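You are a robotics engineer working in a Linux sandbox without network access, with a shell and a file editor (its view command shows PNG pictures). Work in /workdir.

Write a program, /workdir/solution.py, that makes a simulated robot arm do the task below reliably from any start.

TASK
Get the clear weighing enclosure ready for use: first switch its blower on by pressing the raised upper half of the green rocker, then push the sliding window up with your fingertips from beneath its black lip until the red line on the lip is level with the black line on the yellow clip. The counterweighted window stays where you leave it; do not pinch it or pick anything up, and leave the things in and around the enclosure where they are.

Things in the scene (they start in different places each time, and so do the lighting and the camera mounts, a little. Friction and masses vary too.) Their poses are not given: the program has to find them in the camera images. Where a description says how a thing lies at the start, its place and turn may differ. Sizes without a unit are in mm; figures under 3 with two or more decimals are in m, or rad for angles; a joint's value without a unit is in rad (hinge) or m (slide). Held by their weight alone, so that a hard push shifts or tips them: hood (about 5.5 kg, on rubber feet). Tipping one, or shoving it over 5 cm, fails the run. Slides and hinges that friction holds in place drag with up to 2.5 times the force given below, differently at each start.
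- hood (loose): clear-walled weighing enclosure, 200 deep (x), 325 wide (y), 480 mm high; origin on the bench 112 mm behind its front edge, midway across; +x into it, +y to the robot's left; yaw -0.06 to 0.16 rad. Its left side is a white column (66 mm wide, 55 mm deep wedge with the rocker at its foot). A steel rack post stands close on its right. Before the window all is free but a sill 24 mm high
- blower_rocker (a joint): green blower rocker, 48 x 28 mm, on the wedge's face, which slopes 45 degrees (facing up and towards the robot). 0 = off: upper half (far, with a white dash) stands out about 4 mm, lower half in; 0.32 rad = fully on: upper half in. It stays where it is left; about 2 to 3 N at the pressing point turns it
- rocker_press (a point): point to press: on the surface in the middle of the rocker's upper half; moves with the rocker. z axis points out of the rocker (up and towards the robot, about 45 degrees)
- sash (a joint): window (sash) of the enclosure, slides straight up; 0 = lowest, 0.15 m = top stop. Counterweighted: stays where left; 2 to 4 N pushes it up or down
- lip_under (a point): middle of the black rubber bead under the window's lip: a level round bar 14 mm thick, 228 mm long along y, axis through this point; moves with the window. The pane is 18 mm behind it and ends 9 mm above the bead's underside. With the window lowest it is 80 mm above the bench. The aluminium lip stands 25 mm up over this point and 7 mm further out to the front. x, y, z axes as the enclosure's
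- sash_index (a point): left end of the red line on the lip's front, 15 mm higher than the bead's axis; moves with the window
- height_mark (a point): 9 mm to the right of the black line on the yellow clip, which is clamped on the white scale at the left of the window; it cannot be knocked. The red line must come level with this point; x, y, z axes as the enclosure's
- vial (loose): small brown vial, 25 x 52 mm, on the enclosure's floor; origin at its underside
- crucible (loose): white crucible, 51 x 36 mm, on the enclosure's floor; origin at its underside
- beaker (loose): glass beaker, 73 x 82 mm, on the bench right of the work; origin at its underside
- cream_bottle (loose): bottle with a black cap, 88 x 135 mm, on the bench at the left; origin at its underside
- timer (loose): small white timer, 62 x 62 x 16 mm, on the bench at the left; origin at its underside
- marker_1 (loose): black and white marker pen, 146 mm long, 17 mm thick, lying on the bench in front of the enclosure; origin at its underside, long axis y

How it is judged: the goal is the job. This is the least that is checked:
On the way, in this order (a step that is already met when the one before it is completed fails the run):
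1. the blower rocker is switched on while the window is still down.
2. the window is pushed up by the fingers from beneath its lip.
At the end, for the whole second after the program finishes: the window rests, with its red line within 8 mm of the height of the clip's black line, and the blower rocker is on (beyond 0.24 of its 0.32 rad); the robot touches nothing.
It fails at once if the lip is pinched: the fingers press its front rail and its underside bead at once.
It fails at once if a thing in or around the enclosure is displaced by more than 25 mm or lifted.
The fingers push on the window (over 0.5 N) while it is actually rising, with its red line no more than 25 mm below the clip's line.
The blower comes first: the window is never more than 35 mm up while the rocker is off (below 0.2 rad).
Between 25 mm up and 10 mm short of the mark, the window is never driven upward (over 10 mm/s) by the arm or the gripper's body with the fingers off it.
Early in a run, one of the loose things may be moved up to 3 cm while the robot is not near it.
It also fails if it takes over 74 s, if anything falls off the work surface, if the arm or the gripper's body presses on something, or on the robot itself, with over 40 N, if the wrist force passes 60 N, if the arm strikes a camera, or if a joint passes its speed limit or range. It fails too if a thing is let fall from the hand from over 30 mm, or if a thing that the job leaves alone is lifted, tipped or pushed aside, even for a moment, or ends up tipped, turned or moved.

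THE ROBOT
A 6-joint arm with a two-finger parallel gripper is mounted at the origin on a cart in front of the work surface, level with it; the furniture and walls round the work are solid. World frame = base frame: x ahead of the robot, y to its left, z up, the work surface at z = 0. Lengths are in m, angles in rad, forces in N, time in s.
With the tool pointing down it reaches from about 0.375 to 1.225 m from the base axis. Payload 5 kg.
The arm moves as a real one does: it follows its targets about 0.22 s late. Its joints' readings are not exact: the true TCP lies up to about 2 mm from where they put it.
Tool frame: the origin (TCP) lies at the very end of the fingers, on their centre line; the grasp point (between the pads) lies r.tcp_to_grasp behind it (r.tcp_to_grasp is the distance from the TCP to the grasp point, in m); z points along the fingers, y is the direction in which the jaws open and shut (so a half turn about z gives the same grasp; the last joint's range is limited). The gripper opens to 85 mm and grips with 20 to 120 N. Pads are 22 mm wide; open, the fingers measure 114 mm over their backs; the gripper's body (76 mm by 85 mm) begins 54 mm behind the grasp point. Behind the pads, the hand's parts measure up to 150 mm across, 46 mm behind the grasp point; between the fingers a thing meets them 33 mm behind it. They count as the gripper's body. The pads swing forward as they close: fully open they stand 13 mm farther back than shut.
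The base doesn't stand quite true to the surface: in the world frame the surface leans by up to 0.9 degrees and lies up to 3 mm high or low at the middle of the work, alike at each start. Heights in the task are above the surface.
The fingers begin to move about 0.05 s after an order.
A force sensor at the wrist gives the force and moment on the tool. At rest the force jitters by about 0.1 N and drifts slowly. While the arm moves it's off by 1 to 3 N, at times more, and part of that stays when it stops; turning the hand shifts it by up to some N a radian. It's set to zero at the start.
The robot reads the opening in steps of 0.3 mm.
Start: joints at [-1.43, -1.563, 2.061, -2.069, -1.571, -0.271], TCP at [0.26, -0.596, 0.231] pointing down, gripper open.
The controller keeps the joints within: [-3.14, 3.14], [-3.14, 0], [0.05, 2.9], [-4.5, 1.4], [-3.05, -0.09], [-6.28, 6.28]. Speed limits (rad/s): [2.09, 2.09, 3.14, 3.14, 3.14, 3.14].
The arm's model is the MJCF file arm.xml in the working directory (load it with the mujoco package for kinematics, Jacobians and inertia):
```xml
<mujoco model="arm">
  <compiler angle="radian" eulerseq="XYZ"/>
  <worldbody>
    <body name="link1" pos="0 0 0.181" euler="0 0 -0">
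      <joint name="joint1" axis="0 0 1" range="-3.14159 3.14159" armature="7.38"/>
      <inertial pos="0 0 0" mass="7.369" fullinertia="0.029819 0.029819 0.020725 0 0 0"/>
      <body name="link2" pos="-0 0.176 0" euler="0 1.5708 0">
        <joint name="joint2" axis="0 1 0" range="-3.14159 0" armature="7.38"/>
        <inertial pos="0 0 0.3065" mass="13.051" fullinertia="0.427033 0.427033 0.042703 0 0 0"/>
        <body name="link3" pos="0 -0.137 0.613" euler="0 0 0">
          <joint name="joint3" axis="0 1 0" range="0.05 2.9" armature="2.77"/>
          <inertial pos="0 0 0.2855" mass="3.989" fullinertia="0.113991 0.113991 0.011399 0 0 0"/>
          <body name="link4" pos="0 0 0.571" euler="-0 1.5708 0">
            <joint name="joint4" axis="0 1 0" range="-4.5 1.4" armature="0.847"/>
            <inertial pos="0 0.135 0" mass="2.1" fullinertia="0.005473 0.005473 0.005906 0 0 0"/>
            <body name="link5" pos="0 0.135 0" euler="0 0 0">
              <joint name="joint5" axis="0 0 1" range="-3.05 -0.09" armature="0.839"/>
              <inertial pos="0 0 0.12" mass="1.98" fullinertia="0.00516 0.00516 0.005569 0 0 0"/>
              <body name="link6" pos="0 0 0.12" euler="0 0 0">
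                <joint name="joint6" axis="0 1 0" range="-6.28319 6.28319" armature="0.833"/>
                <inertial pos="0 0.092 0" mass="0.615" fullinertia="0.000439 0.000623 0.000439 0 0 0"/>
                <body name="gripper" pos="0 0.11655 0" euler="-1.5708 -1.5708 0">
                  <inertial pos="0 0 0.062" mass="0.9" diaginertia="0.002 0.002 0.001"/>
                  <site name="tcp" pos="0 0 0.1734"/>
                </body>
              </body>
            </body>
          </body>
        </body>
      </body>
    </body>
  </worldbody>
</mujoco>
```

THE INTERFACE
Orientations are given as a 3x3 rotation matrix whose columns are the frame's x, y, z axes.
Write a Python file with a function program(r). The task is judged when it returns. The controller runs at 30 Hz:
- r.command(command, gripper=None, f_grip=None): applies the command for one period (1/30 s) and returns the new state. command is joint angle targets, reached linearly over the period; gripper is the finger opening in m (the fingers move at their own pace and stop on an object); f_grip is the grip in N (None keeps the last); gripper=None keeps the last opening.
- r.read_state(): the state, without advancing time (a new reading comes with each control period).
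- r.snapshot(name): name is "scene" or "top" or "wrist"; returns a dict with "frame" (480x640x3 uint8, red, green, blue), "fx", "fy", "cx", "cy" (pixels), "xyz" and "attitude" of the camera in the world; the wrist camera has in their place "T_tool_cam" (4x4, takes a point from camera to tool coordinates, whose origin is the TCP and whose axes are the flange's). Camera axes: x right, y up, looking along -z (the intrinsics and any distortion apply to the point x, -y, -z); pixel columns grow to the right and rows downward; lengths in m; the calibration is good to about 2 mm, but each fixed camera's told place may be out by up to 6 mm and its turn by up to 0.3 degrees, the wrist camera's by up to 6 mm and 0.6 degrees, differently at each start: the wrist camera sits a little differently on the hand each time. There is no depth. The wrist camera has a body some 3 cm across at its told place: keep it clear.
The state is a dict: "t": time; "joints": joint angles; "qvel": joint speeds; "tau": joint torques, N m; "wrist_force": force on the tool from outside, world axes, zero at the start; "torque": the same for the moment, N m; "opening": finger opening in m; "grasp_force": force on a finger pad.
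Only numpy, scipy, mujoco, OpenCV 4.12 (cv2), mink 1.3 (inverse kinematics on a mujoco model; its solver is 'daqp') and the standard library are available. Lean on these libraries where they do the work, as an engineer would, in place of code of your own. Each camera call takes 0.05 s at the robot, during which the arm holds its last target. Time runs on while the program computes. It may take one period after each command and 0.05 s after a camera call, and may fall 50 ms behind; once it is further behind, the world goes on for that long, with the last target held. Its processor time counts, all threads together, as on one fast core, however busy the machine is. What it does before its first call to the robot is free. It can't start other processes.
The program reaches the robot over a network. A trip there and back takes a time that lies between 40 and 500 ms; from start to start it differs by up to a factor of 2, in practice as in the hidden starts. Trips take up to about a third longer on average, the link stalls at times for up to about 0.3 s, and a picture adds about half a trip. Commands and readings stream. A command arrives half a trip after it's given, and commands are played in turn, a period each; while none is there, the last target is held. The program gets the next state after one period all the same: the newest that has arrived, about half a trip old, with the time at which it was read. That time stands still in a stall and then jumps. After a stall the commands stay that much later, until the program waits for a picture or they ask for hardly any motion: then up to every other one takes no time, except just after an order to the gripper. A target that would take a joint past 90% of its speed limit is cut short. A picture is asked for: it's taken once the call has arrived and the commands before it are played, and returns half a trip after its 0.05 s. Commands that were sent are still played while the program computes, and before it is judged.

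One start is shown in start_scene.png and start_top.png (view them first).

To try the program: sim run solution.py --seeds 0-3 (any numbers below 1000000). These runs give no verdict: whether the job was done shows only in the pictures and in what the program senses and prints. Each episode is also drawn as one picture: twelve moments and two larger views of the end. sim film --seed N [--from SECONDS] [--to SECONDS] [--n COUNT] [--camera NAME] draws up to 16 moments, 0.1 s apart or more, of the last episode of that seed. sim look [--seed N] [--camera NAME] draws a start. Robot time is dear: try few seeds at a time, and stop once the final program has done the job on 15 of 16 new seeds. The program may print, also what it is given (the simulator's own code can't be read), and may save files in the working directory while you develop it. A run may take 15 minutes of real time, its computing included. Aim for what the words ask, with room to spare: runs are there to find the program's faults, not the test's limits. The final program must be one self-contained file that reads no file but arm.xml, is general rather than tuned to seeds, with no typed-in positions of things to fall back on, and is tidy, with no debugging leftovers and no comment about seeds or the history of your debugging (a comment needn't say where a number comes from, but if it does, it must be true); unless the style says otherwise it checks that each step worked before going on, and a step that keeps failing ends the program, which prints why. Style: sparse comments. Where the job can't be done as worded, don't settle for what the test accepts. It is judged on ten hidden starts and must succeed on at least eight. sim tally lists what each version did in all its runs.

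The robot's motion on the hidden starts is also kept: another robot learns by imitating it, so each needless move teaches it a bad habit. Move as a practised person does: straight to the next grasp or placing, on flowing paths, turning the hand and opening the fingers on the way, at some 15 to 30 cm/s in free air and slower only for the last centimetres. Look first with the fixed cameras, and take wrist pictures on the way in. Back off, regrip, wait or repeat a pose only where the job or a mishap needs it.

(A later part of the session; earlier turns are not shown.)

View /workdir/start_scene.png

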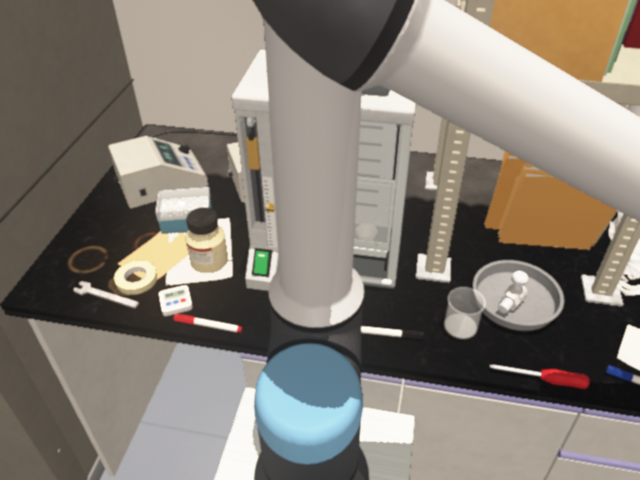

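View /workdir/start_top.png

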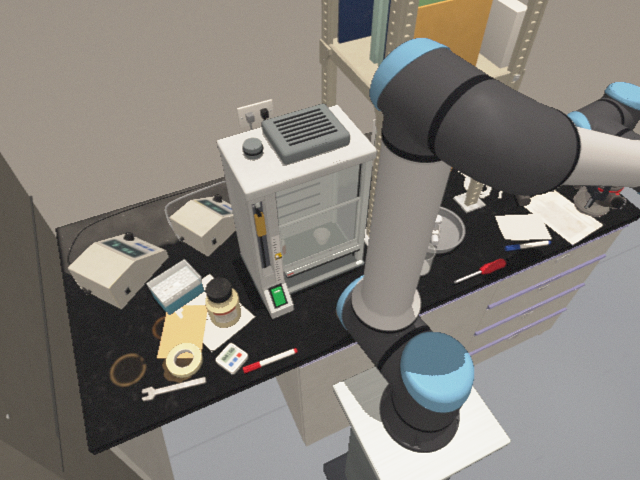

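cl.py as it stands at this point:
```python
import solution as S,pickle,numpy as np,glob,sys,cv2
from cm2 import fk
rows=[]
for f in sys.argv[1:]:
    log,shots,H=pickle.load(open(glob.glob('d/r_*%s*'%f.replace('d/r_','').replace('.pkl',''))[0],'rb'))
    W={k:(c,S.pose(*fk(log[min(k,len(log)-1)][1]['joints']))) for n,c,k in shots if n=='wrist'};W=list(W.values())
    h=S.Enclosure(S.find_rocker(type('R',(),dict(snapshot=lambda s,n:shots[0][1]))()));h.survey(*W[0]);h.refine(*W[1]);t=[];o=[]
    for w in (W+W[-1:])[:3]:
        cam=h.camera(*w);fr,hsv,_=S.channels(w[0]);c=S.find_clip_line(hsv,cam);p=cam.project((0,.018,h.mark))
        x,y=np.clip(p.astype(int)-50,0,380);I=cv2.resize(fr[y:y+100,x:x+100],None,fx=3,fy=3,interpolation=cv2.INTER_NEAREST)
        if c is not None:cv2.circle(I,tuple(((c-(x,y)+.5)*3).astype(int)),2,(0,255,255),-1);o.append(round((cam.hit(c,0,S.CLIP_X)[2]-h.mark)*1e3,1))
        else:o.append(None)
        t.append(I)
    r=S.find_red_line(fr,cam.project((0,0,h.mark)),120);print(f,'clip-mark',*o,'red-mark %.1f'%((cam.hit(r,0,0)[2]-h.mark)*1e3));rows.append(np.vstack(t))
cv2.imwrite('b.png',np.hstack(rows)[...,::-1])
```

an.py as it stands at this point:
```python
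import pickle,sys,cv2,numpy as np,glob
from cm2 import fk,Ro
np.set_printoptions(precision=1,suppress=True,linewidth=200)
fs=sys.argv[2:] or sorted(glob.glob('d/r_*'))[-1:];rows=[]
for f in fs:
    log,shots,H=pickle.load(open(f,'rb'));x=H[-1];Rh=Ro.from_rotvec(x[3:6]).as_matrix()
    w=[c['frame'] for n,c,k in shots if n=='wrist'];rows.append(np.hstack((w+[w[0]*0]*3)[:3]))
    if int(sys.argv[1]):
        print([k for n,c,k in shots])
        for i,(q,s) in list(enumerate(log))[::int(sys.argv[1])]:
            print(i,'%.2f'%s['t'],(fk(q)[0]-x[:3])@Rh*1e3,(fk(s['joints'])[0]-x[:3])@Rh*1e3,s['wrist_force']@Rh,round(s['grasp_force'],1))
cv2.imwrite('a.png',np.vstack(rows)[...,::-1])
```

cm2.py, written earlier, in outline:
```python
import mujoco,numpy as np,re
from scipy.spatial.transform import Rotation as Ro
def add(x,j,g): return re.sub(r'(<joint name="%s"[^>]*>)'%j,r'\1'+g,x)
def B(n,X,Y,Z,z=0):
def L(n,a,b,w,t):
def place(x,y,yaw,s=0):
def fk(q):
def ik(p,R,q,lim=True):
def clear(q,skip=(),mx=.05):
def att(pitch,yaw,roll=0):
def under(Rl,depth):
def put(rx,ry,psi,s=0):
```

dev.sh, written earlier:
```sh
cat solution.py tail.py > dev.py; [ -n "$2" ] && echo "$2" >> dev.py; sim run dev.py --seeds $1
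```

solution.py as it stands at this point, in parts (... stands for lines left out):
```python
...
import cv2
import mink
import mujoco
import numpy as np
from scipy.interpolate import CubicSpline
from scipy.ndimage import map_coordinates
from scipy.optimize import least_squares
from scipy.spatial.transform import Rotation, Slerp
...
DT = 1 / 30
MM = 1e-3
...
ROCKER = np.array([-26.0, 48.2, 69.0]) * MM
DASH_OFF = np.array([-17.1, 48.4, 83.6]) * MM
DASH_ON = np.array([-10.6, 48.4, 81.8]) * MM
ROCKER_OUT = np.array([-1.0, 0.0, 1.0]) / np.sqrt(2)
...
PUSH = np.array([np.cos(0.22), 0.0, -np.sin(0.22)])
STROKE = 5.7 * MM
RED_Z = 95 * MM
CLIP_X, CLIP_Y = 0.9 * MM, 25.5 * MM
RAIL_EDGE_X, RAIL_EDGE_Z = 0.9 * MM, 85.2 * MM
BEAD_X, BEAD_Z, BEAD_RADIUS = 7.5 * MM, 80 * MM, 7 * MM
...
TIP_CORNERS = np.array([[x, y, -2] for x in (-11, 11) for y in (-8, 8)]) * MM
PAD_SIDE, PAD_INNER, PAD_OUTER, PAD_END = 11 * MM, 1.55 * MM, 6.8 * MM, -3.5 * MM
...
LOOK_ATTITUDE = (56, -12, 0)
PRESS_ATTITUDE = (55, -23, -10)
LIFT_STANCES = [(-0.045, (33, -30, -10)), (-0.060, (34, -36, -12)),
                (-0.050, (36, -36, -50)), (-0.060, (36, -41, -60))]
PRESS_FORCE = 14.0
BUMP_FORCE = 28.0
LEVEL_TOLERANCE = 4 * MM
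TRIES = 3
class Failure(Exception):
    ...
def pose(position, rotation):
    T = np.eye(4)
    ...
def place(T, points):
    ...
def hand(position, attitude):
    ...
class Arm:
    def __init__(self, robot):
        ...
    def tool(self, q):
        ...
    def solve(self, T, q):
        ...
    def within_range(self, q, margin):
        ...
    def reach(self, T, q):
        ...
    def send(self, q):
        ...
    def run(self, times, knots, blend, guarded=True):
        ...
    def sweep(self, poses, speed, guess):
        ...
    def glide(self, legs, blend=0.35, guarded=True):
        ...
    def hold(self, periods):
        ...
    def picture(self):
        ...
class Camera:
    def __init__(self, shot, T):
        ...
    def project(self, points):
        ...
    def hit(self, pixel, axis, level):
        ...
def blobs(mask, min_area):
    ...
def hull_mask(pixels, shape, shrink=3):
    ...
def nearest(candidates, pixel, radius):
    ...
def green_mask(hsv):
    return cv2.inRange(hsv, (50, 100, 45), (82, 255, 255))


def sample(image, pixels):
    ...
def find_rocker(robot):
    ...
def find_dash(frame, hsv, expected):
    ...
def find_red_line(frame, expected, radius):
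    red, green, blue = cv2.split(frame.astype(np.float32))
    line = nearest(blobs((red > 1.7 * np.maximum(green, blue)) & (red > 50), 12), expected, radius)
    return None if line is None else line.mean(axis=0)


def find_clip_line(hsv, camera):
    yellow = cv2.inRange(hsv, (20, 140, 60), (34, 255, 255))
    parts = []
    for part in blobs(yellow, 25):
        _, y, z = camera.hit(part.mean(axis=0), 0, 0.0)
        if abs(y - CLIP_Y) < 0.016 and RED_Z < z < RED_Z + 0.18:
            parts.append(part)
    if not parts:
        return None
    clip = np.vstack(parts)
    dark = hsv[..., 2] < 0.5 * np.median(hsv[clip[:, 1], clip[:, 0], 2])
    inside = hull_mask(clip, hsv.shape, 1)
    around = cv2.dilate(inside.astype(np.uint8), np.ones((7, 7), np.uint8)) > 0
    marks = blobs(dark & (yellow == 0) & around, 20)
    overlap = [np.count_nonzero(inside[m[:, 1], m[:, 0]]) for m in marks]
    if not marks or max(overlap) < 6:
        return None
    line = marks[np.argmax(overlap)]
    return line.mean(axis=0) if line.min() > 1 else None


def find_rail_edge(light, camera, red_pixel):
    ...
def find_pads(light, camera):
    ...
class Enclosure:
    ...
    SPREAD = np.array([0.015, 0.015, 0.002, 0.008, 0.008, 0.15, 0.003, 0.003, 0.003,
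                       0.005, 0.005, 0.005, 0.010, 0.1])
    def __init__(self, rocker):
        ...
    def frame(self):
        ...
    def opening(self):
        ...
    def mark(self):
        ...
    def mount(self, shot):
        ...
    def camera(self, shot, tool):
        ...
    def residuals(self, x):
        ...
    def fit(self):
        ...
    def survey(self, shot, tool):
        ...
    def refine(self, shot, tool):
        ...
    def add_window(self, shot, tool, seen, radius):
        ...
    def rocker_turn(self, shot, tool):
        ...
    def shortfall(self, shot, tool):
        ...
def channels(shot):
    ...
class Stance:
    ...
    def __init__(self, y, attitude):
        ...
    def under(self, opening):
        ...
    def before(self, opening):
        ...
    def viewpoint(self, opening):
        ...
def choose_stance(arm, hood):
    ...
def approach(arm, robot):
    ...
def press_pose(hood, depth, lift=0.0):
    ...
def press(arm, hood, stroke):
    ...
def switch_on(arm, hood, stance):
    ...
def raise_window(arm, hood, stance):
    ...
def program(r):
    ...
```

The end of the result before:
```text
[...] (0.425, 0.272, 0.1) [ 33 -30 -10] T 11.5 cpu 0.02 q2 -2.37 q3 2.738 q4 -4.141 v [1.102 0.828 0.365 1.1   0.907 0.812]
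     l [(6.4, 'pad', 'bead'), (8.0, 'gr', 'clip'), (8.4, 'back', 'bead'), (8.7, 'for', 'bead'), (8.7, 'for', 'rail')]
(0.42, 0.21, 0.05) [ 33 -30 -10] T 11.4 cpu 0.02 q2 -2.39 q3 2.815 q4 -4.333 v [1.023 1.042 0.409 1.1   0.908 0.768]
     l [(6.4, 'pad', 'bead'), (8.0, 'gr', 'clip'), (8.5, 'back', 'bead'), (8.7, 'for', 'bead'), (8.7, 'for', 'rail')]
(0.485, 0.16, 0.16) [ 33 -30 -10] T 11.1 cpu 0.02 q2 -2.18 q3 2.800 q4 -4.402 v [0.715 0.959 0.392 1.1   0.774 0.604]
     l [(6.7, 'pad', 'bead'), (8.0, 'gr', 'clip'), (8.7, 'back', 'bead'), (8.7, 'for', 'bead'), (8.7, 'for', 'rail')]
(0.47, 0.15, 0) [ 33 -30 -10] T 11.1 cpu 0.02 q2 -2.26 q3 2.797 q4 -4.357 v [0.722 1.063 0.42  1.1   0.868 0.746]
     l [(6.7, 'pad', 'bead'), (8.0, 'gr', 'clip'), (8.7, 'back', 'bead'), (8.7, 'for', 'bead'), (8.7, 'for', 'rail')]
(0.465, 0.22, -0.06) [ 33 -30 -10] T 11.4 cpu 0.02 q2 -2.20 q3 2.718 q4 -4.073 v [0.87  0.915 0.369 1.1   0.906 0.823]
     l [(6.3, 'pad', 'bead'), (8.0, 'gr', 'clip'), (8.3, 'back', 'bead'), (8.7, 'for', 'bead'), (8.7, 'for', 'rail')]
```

```bash
cd /workdir; bash dev.sh 100-102 | grep -v '    pic\|    fit'; bash dev.sh 30 "LIFT_STANCES=LIFT_STANCES[2:]" | grep -v '    pic\|    fit';  bash dev.sh 31 "LIFT_STANCES=LIFT_STANCES[3:]" | grep -v '    pic\|    fit'; F=$(ls d/r_* | tail -5); python rep.py $F; python cl.py $F; python an.py 0 $F
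```

View /workdir/a.png

View /workdir/b.png

```text
seed 100: ran (14.93 s, 0.06 s of it while the program computed)
  peaks (forces smoothed over 0.04 s; joint_speed as a share of its limit): {'wrist_N': 7.72, 'joint_speed': 0.49}
  printed:
    touch -0.000367465981845466 0.005332534018154534 3.598548968663331
    located True turn 0.9131364168952708
    Done: blower on, red line +0.0 mm from the mark.
    d/r_215078591.pkl
seed 101: ran (14.03 s, 0.05 s of it while the program computed)
  peaks (forces smoothed over 0.04 s; joint_speed as a share of its limit): {'wrist_N': 7.41, 'joint_speed': 0.43}
  printed:
    touch 0.0 0.0057 3.457803955902158
    located True turn 0.9526152907719527
    Done: blower on, red line +1.3 mm from the mark.
    d/r_215074541.pkl
seed 102: ran (13.69 s, 0.06 s of it while the program computed)
  peaks (forces smoothed over 0.04 s; joint_speed as a share of its limit): {'wrist_N': 8.44, 'joint_speed': 0.47}
  printed:
    touch -0.000467170975163233 0.005232829024836768 4.517644801086934
    located True turn 0.9631422930484976
    Done: blower on, red line -0.6 mm from the mark.
    d/r_215074083.pkl
seed 100 drawn, picture: /workdir/pics/film_16_100.png
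seed 101 drawn, picture: /workdir/pics/film_16_101.png
seed 102 drawn, picture: /workdir/pics/film_16_102.png
3 run
seed 30: ran (13.9 s, 0.05 s of it while the program computed)
  peaks (forces smoothed over 0.04 s; joint_speed as a share of its limit): {'wrist_N': 6.86, 'joint_speed': 0.52}
  printed:
    touch -0.0004592498967906345 0.005240750103209365 5.949077862449156
    located True turn 0.8083215888265847
    Done: blower on, red line -1.4 mm from the mark.
    d/r_215106699.pkl
seed 30 drawn, picture: /workdir/pics/film_17_30.png
1 run
seed 31: ran (14.8 s, 0.05 s of it while the program computed)
  peaks (forces smoothed over 0.04 s; joint_speed as a share of its limit): {'wrist_N': 4.75, 'joint_speed': 0.51}
  printed:
    touch -2.796087823446347e-05 0.005672039121765537 3.4764460038408957
    located True turn 0.9449479904397577
    Done: blower on, red line -1.4 mm from the mark.
    d/r_215132583.pkl
seed 31 drawn, picture: /workdir/pics/film_18_31.png
1 run
d/r_215074083.pkl True [451.5 204.6  -0.3  -0.5   0.1  10.7   0.9  -2.7   1.   -0.8  -0.1  -0.2  12.  174.4]
          True [451.5 203.9   0.3   0.7  -2.4   5.8   0.2  -2.5   2.5  -0.7  -3.7  -0.8  13.2 176.6] touch -0.6 -0.4 turn 0.97 res 1.1
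           first contact [-0.4  0.1  1.6] [-0.3  0.1  3.5] top [-0.1 -0.   0.3] seen -0.5 seen-top -0.9 [ 33 -30 -10]
d/r_215074541.pkl True [492.7 142.4   0.   -0.1  -0.   50.1  -0.9   3.7  -0.7   1.5   0.4   0.1  10.1 207.7]
          True [492.1 141.9   0.2   0.6  -0.1  47.4  -1.2   4.   -0.7  -0.7  -1.7  -0.7  10.1 208.2] touch 0.1 0.6 turn 0.96 res 1.3
           first contact [-0.7  0.  -0.6] [-0.5  0.   1.1] top [-0.1  0.   0.1] seen 1.4 seen-top 1.3 [ 33 -30 -10]
d/r_215078591.pkl False [431.4 163.8   0.1  -0.    0.4 -53.    0.1   4.3  -0.6   1.9  -0.1   0.3  18.4 180. ]
          True [431.  163.4   0.4   0.1   0.  -54.3   0.1   4.2  -0.9   1.8  -0.6   0.6  18.9 184. ] touch -0.7 -0.4 turn -0.01 res 1.4
d/r_215106699.pkl True [453.2 113.1   0.   -0.4   0.3  74.1  -0.    2.7  -0.9   0.8   0.    0.   13.9 200.4]
          True [451.3 111.8   2.2  -0.5  -0.4  72.8  -1.    3.9  -0.1  -5.8  -6.8  -1.7  13.2 201.3] touch -0.6 1.8 turn 0.80 res 1.4
           first contact [-0.5 -0.1  0.8] [-0.4 -0.1  2.2] top [-0.1 -0.1  0.4] seen -1.3 seen-top -1.7 [ 36 -36 -50]
d/r_215132583.pkl False [422.8 134.6   0.    0.   -0.   36.8  -4.4  -1.5  -2.4  -0.8   1.6  -0.5  12.4 180. ]
          True [422.7 134.4   0.1   0.1  -0.1  37.   -4.5  -1.5  -2.5  -0.8   1.4  -0.4  12.4 144.9] touch -0.4 -0.3 turn -0.04 res 1.5
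           first contact [-28.3  89.8   4.9] [-27.9  89.8   4.8] top [-27.9  89.8 -32.7] seen -38.2 seen-top -5.5 [ 33 -30 -10]
d/r_215074083.pkl clip-mark -0.9 0.1 -0.3 red-mark -0.8
d/r_215074541.pkl clip-mark 0.0 None -0.6 red-mark 0.8
Traceback (most recent call last):
  File "/workdir/cl.py", line 14, in <module>
    r=S.find_red_line(fr,cam.project((0,0,h.mark)),120);print(f,'clip-mark',*o,'red-mark %.1f'%((cam.hit(r,0,0)[2]-h.mark)*1e3));rows.append(np.vstack(t))
                                                                                                 ~~~~~~~^^^^^^^
  File "/workdir/solution.py", line 172, in hit
    ray = self.T[:3, :3] @ np.r_[(pixel - self.centre) / self.focal, -1]
                                  ~~~~~~^~~~~~~~~~~~~
TypeError: unsupported operand type(s) for -: 'NoneType' and 'float'
```

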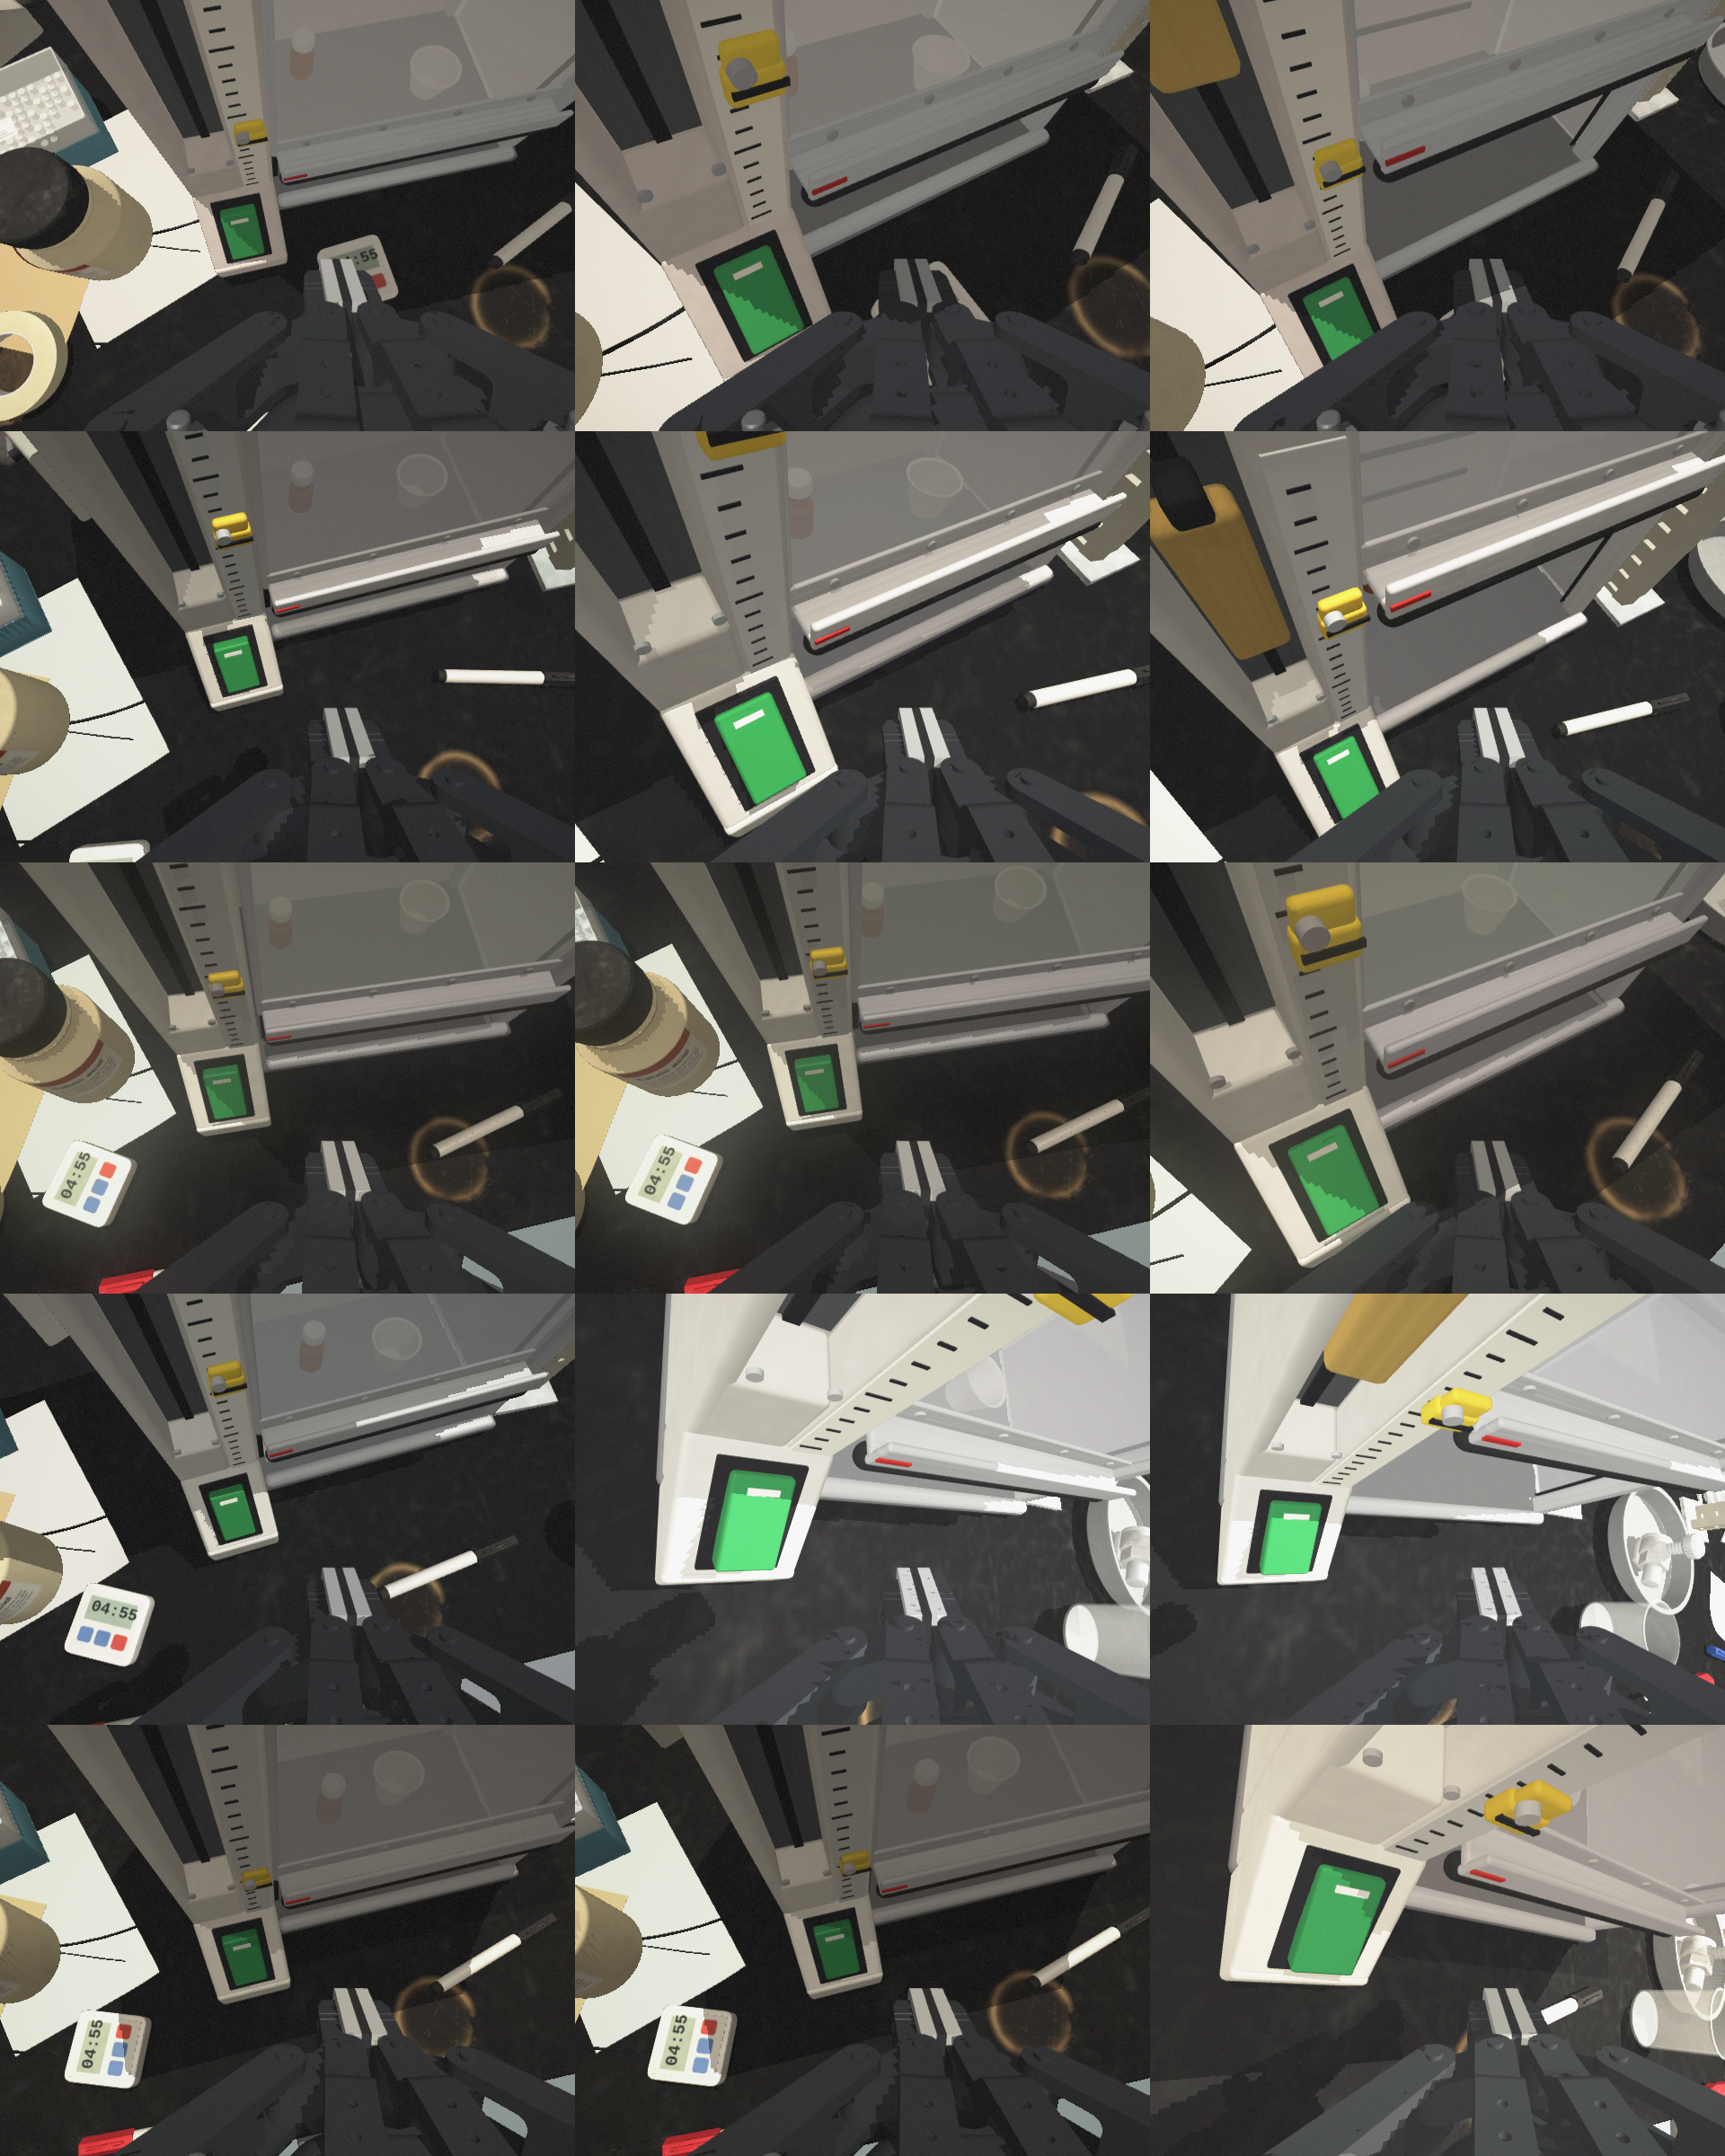

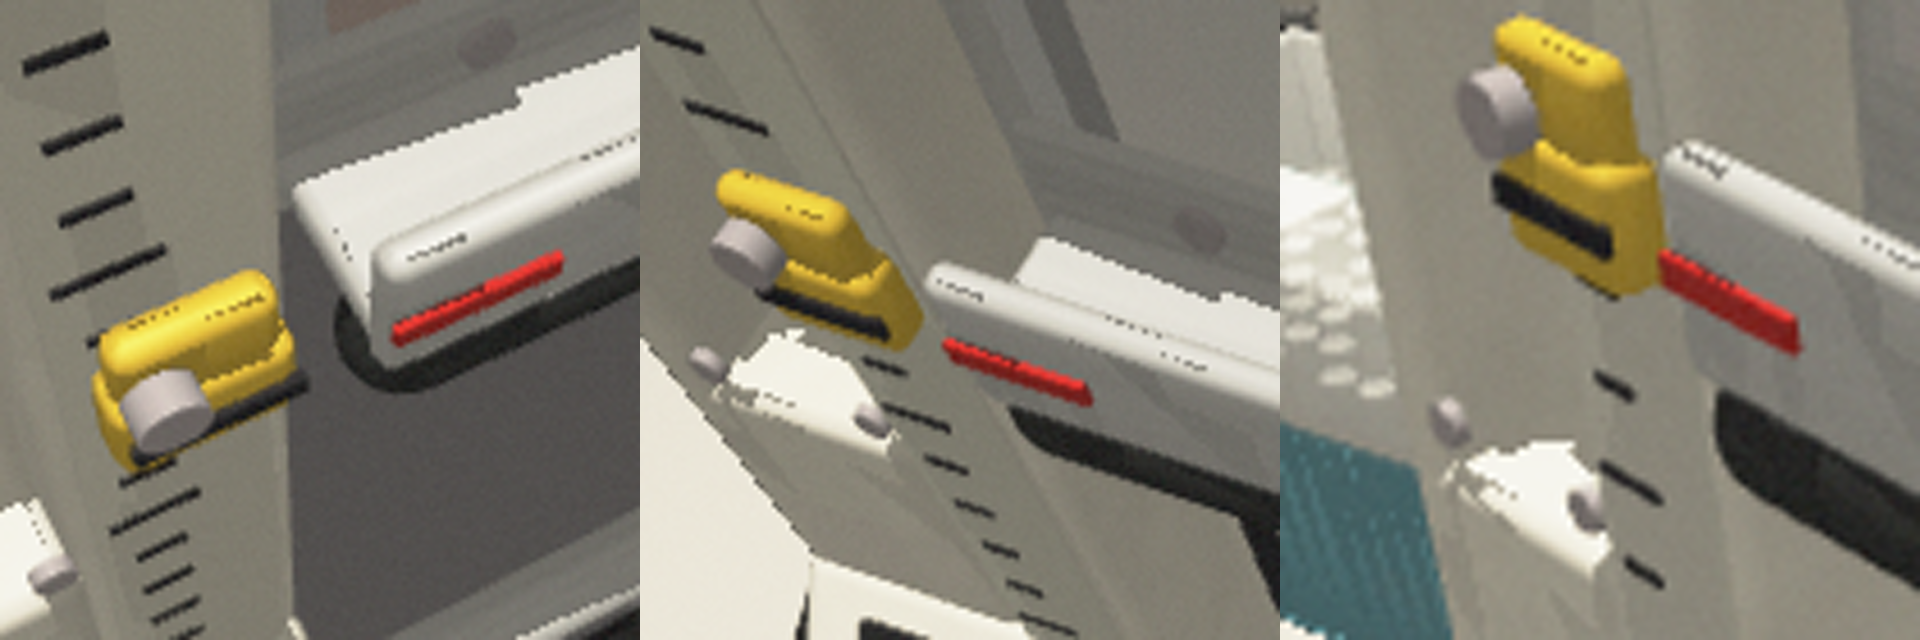

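```bash
cd /workdir; python - <<'E'
import pickle,glob,numpy as np
from cm2 import fk,Ro
np.set_printoptions(precision=1,suppress=True,linewidth=220)
for f in sorted(glob.glob('d/r_*'))[-5:]:
    log,shots,H=pickle.load(open(f,'rb'));g=np.array([s['grasp_force'] for q,s in log]);i=np.argmax(g>.25);P=np.array([fk(s['joints'])[0] for q,s in log]);F=np.array([s['wrist_force'] for q,s in log])
    print(f);print('  d ',np.linalg.norm(P[i-1:i+28]-P[i],axis=1)*1e3);print('  fx',(F[i-4]-F[i-1:i+28])[:,0])
s=open('solution.py').read()
a=s.index("    dark = hsv[..., 2]");b=s.index("    overlap = [")
s=s[:a]+'''    inside = hull_mask(clip, hsv.shape, 1)
    around = cv2.dilate(inside.astype(np.uint8), np.ones((9, 9), np.uint8)) > 0
    value = hsv[..., 2]
    black, bright = np.percentile(value[around], 2), np.median(value[clip[:, 1], clip[:, 0]])
    dark = (value < black + 0.3 * (bright - black)) & (yellow == 0) & around
    marks = blobs(dark, 12)
'''+s[b:]
s=s.replace("max(overlap) < 6","max(overlap) < 3")
s=s.replace("(20, 140, 60), (34, 255, 255)","(19, 110, 60), (35, 255, 255)").replace("(50, 100, 45), (82","(50, 75, 40), (82").replace("red > 1.7 *","red > 1.55 *")
open('solution.py','w').write(s)
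E
cat > cl.py <<'E'
import solution as S,pickle,numpy as np,glob,sys,cv2
from cm2 import fk
T=[]
for f in sys.argv[1:]:
    log,shots,H=pickle.load(open(f,'rb'))
    W={k:(c,S.pose(*fk(log[min(k,len(log)-1)][1]['joints']))) for n,c,k in shots if n=='wrist'};W=list(W.values())
    h=S.Enclosure(np.zeros(3));h.x=H[-1];o=[]
    for w in W[:4]:
        cam=h.camera(*w);fr,hsv,_=S.channels(w[0]);c=S.find_clip_line(hsv,cam);p=cam.project((0,.018,h.mark))
        x,y=np.clip(p.astype(int)-48,0,380);I=cv2.resize(fr[y:y+96,x:x+96],None,fx=2.5,fy=2.5,interpolation=cv2.INTER_NEAREST)
        if c is not None:cv2.circle(I,tuple(((c-(x,y)+.5)*2.5).astype(int)),2,(0,255,255),-1);o.append(round(float(cam.hit(c,0,S.CLIP_X)[2]-h.mark)*1e3,1))
        else:o.append(None)
        T.append(I)
    print(f,o)
T+=[T[0]*0]*(-len(T)%8)
cv2.imwrite('b.png',np.vstack([np.hstack(T[i:i+8]) for i in range(0,len(T),8)])[...,::-1])
E
python cl.py $(ls d/r_* | tail -9); python - <<'E'
import solution as S,pickle,numpy as np
c=pickle.load(open('cams.pkl','rb'))
print([S.find_rocker(type('R',(),dict(snapshot=lambda s,n:c[k]))())[:2].round(2).tolist() for k in c])
E
```

View /workdir/b.png

```text
d/r_215074083.pkl
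  d  [0.3 0.  0.3 0.6 0.9 1.1 1.1 1.1 1.1 1.1 1.1 1.1 3.4 3.6 3.7 3.8 4.  4.1 4.3 4.6 4.7 4.9 5.1 5.2 5.3 5.3 5.2 4.9 4.3]
  fx [ 0.1  1.5  3.6  3.6  3.5  3.6  3.6  3.6  3.6  3.6  3.6  3.6  3.1  3.3  3.3  3.4  3.3  3.3  3.4  3.3  3.4  3.6  3.9  3.9  4.8  4.9  2.9  0.  -0.6]
d/r_215074541.pkl
  d  [0.2 0.  0.4 0.7 1.  1.3 1.7 1.8 2.4 2.7 2.8 3.4 3.7 4.  4.2 4.6 4.8 5.1 5.3 5.4 5.5 5.6 5.6 5.7 5.7 5.6 5.5 5.2 4.8]
  fx [-0.3  0.3  2.   1.7  1.6  1.9  2.   1.6  1.7  1.7  1.8  1.6  1.5  1.4  1.4  1.3  1.   1.3  1.4  1.3  1.6  1.5  1.5  1.9  2.1  1.6  0.5 -0.7 -0.7]
d/r_215078591.pkl
  d  [0.3 0.  0.3 0.5 0.9 1.2 1.6 1.9 2.3 2.6 2.9 3.2 3.6 3.6 4.2 4.6 4.8 5.  5.2 5.3 5.4 5.5 5.5 5.5 5.5 5.3 5.1 4.5 3.7]
  fx [ 0.4  1.6  3.1  3.3  3.   3.2  3.   3.2  3.3  3.4  3.1  2.9  3.2  3.2  3.   3.1  3.   2.9  2.9  3.1  3.   3.1  3.2  3.1  2.6  1.2 -0.1 -0.1 -0.7]
d/r_215106699.pkl
  d  [0.3 0.  0.3 0.5 0.8 1.1 1.4 1.8 2.  2.5 2.9 3.2 3.6 3.9 4.2 4.5 4.7 4.9 5.1 5.2 5.3 5.4 5.4 5.5 5.4 5.3 5.1 4.8 3.9]
  fx [-0.   0.9  3.2  4.   4.   4.3  4.2  4.2  4.2  3.9  4.1  4.3  4.4  4.3  3.8  3.8  3.9  3.7  3.8  4.1  4.2  4.2  4.1  4.   3.8  2.4  0.1 -0.4  0. ]
d/r_215132583.pkl
  d  [0.4 0.  0.3 0.6 0.9 1.2 1.4 1.9 2.2 2.5 2.9 3.2 3.6 3.9 4.2 4.6 4.8 4.9 5.1 5.3 5.4 5.4 5.5 5.5 5.5 5.5 5.4 5.1 4.7]
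  fx [0.4 1.3 3.  3.9 3.8 3.9 3.7 3.7 3.4 3.4 3.  3.3 3.3 3.1 3.1 3.2 3.2 3.1 3.  2.9 3.  3.1 3.4 3.3 3.2 3.2 1.8 0.1 0. ]
d/r_214850400.pkl [-1.9, -1.0, -3.0, -2.4]
d/r_214879839.pkl [-1.7, None, -1.5, -1.6]
d/r_214901916.pkl [-1.5, -0.8, -3.0]
d/r_214932514.pkl [-2.4, -1.0, -1.6, -0.6]
d/r_215074083.pkl [-0.9, 0.1, -0.3]
d/r_215074541.pkl [-1.0, None, -0.7]
d/r_215078591.pkl [-0.5, -0.3, 0.1, -0.4]
d/r_215106699.pkl [-0.1, None, -1.5]
d/r_215132583.pkl [-0.0, -0.3, -0.0, -0.6]
[[0.41, 0.22], [0.44, 0.18], [0.44, 0.22], [0.46, 0.2], [0.46, 0.19], [0.42, 0.27], [0.44, 0.18], [0.42, 0.23], [0.42, 0.24], [0.42, 0.18], [0.44, 0.2], [0.41, 0.21], [0.43, 0.25], [0.47, 0.18], [0.41, 0.22], [0.42, 0.2], [0.44, 0.2], [0.45, 0.2], [0.41, 0.2], [0.45, 0.21], [0.43, 0.22], [0.48, 0.16], [0.38, 0.22], [0.4, 0.21], [0.45, 0.2], [0.41, 0.22], [0.46, 0.15], [0.45, 0.2], [0.4, 0.22], [0.44, 0.18], [0.43, 0.16], [0.4, 0.18], [0.46, 0.16], [0.46, 0.22], [0.39, 0.18], [0.37, 0.24]]
```

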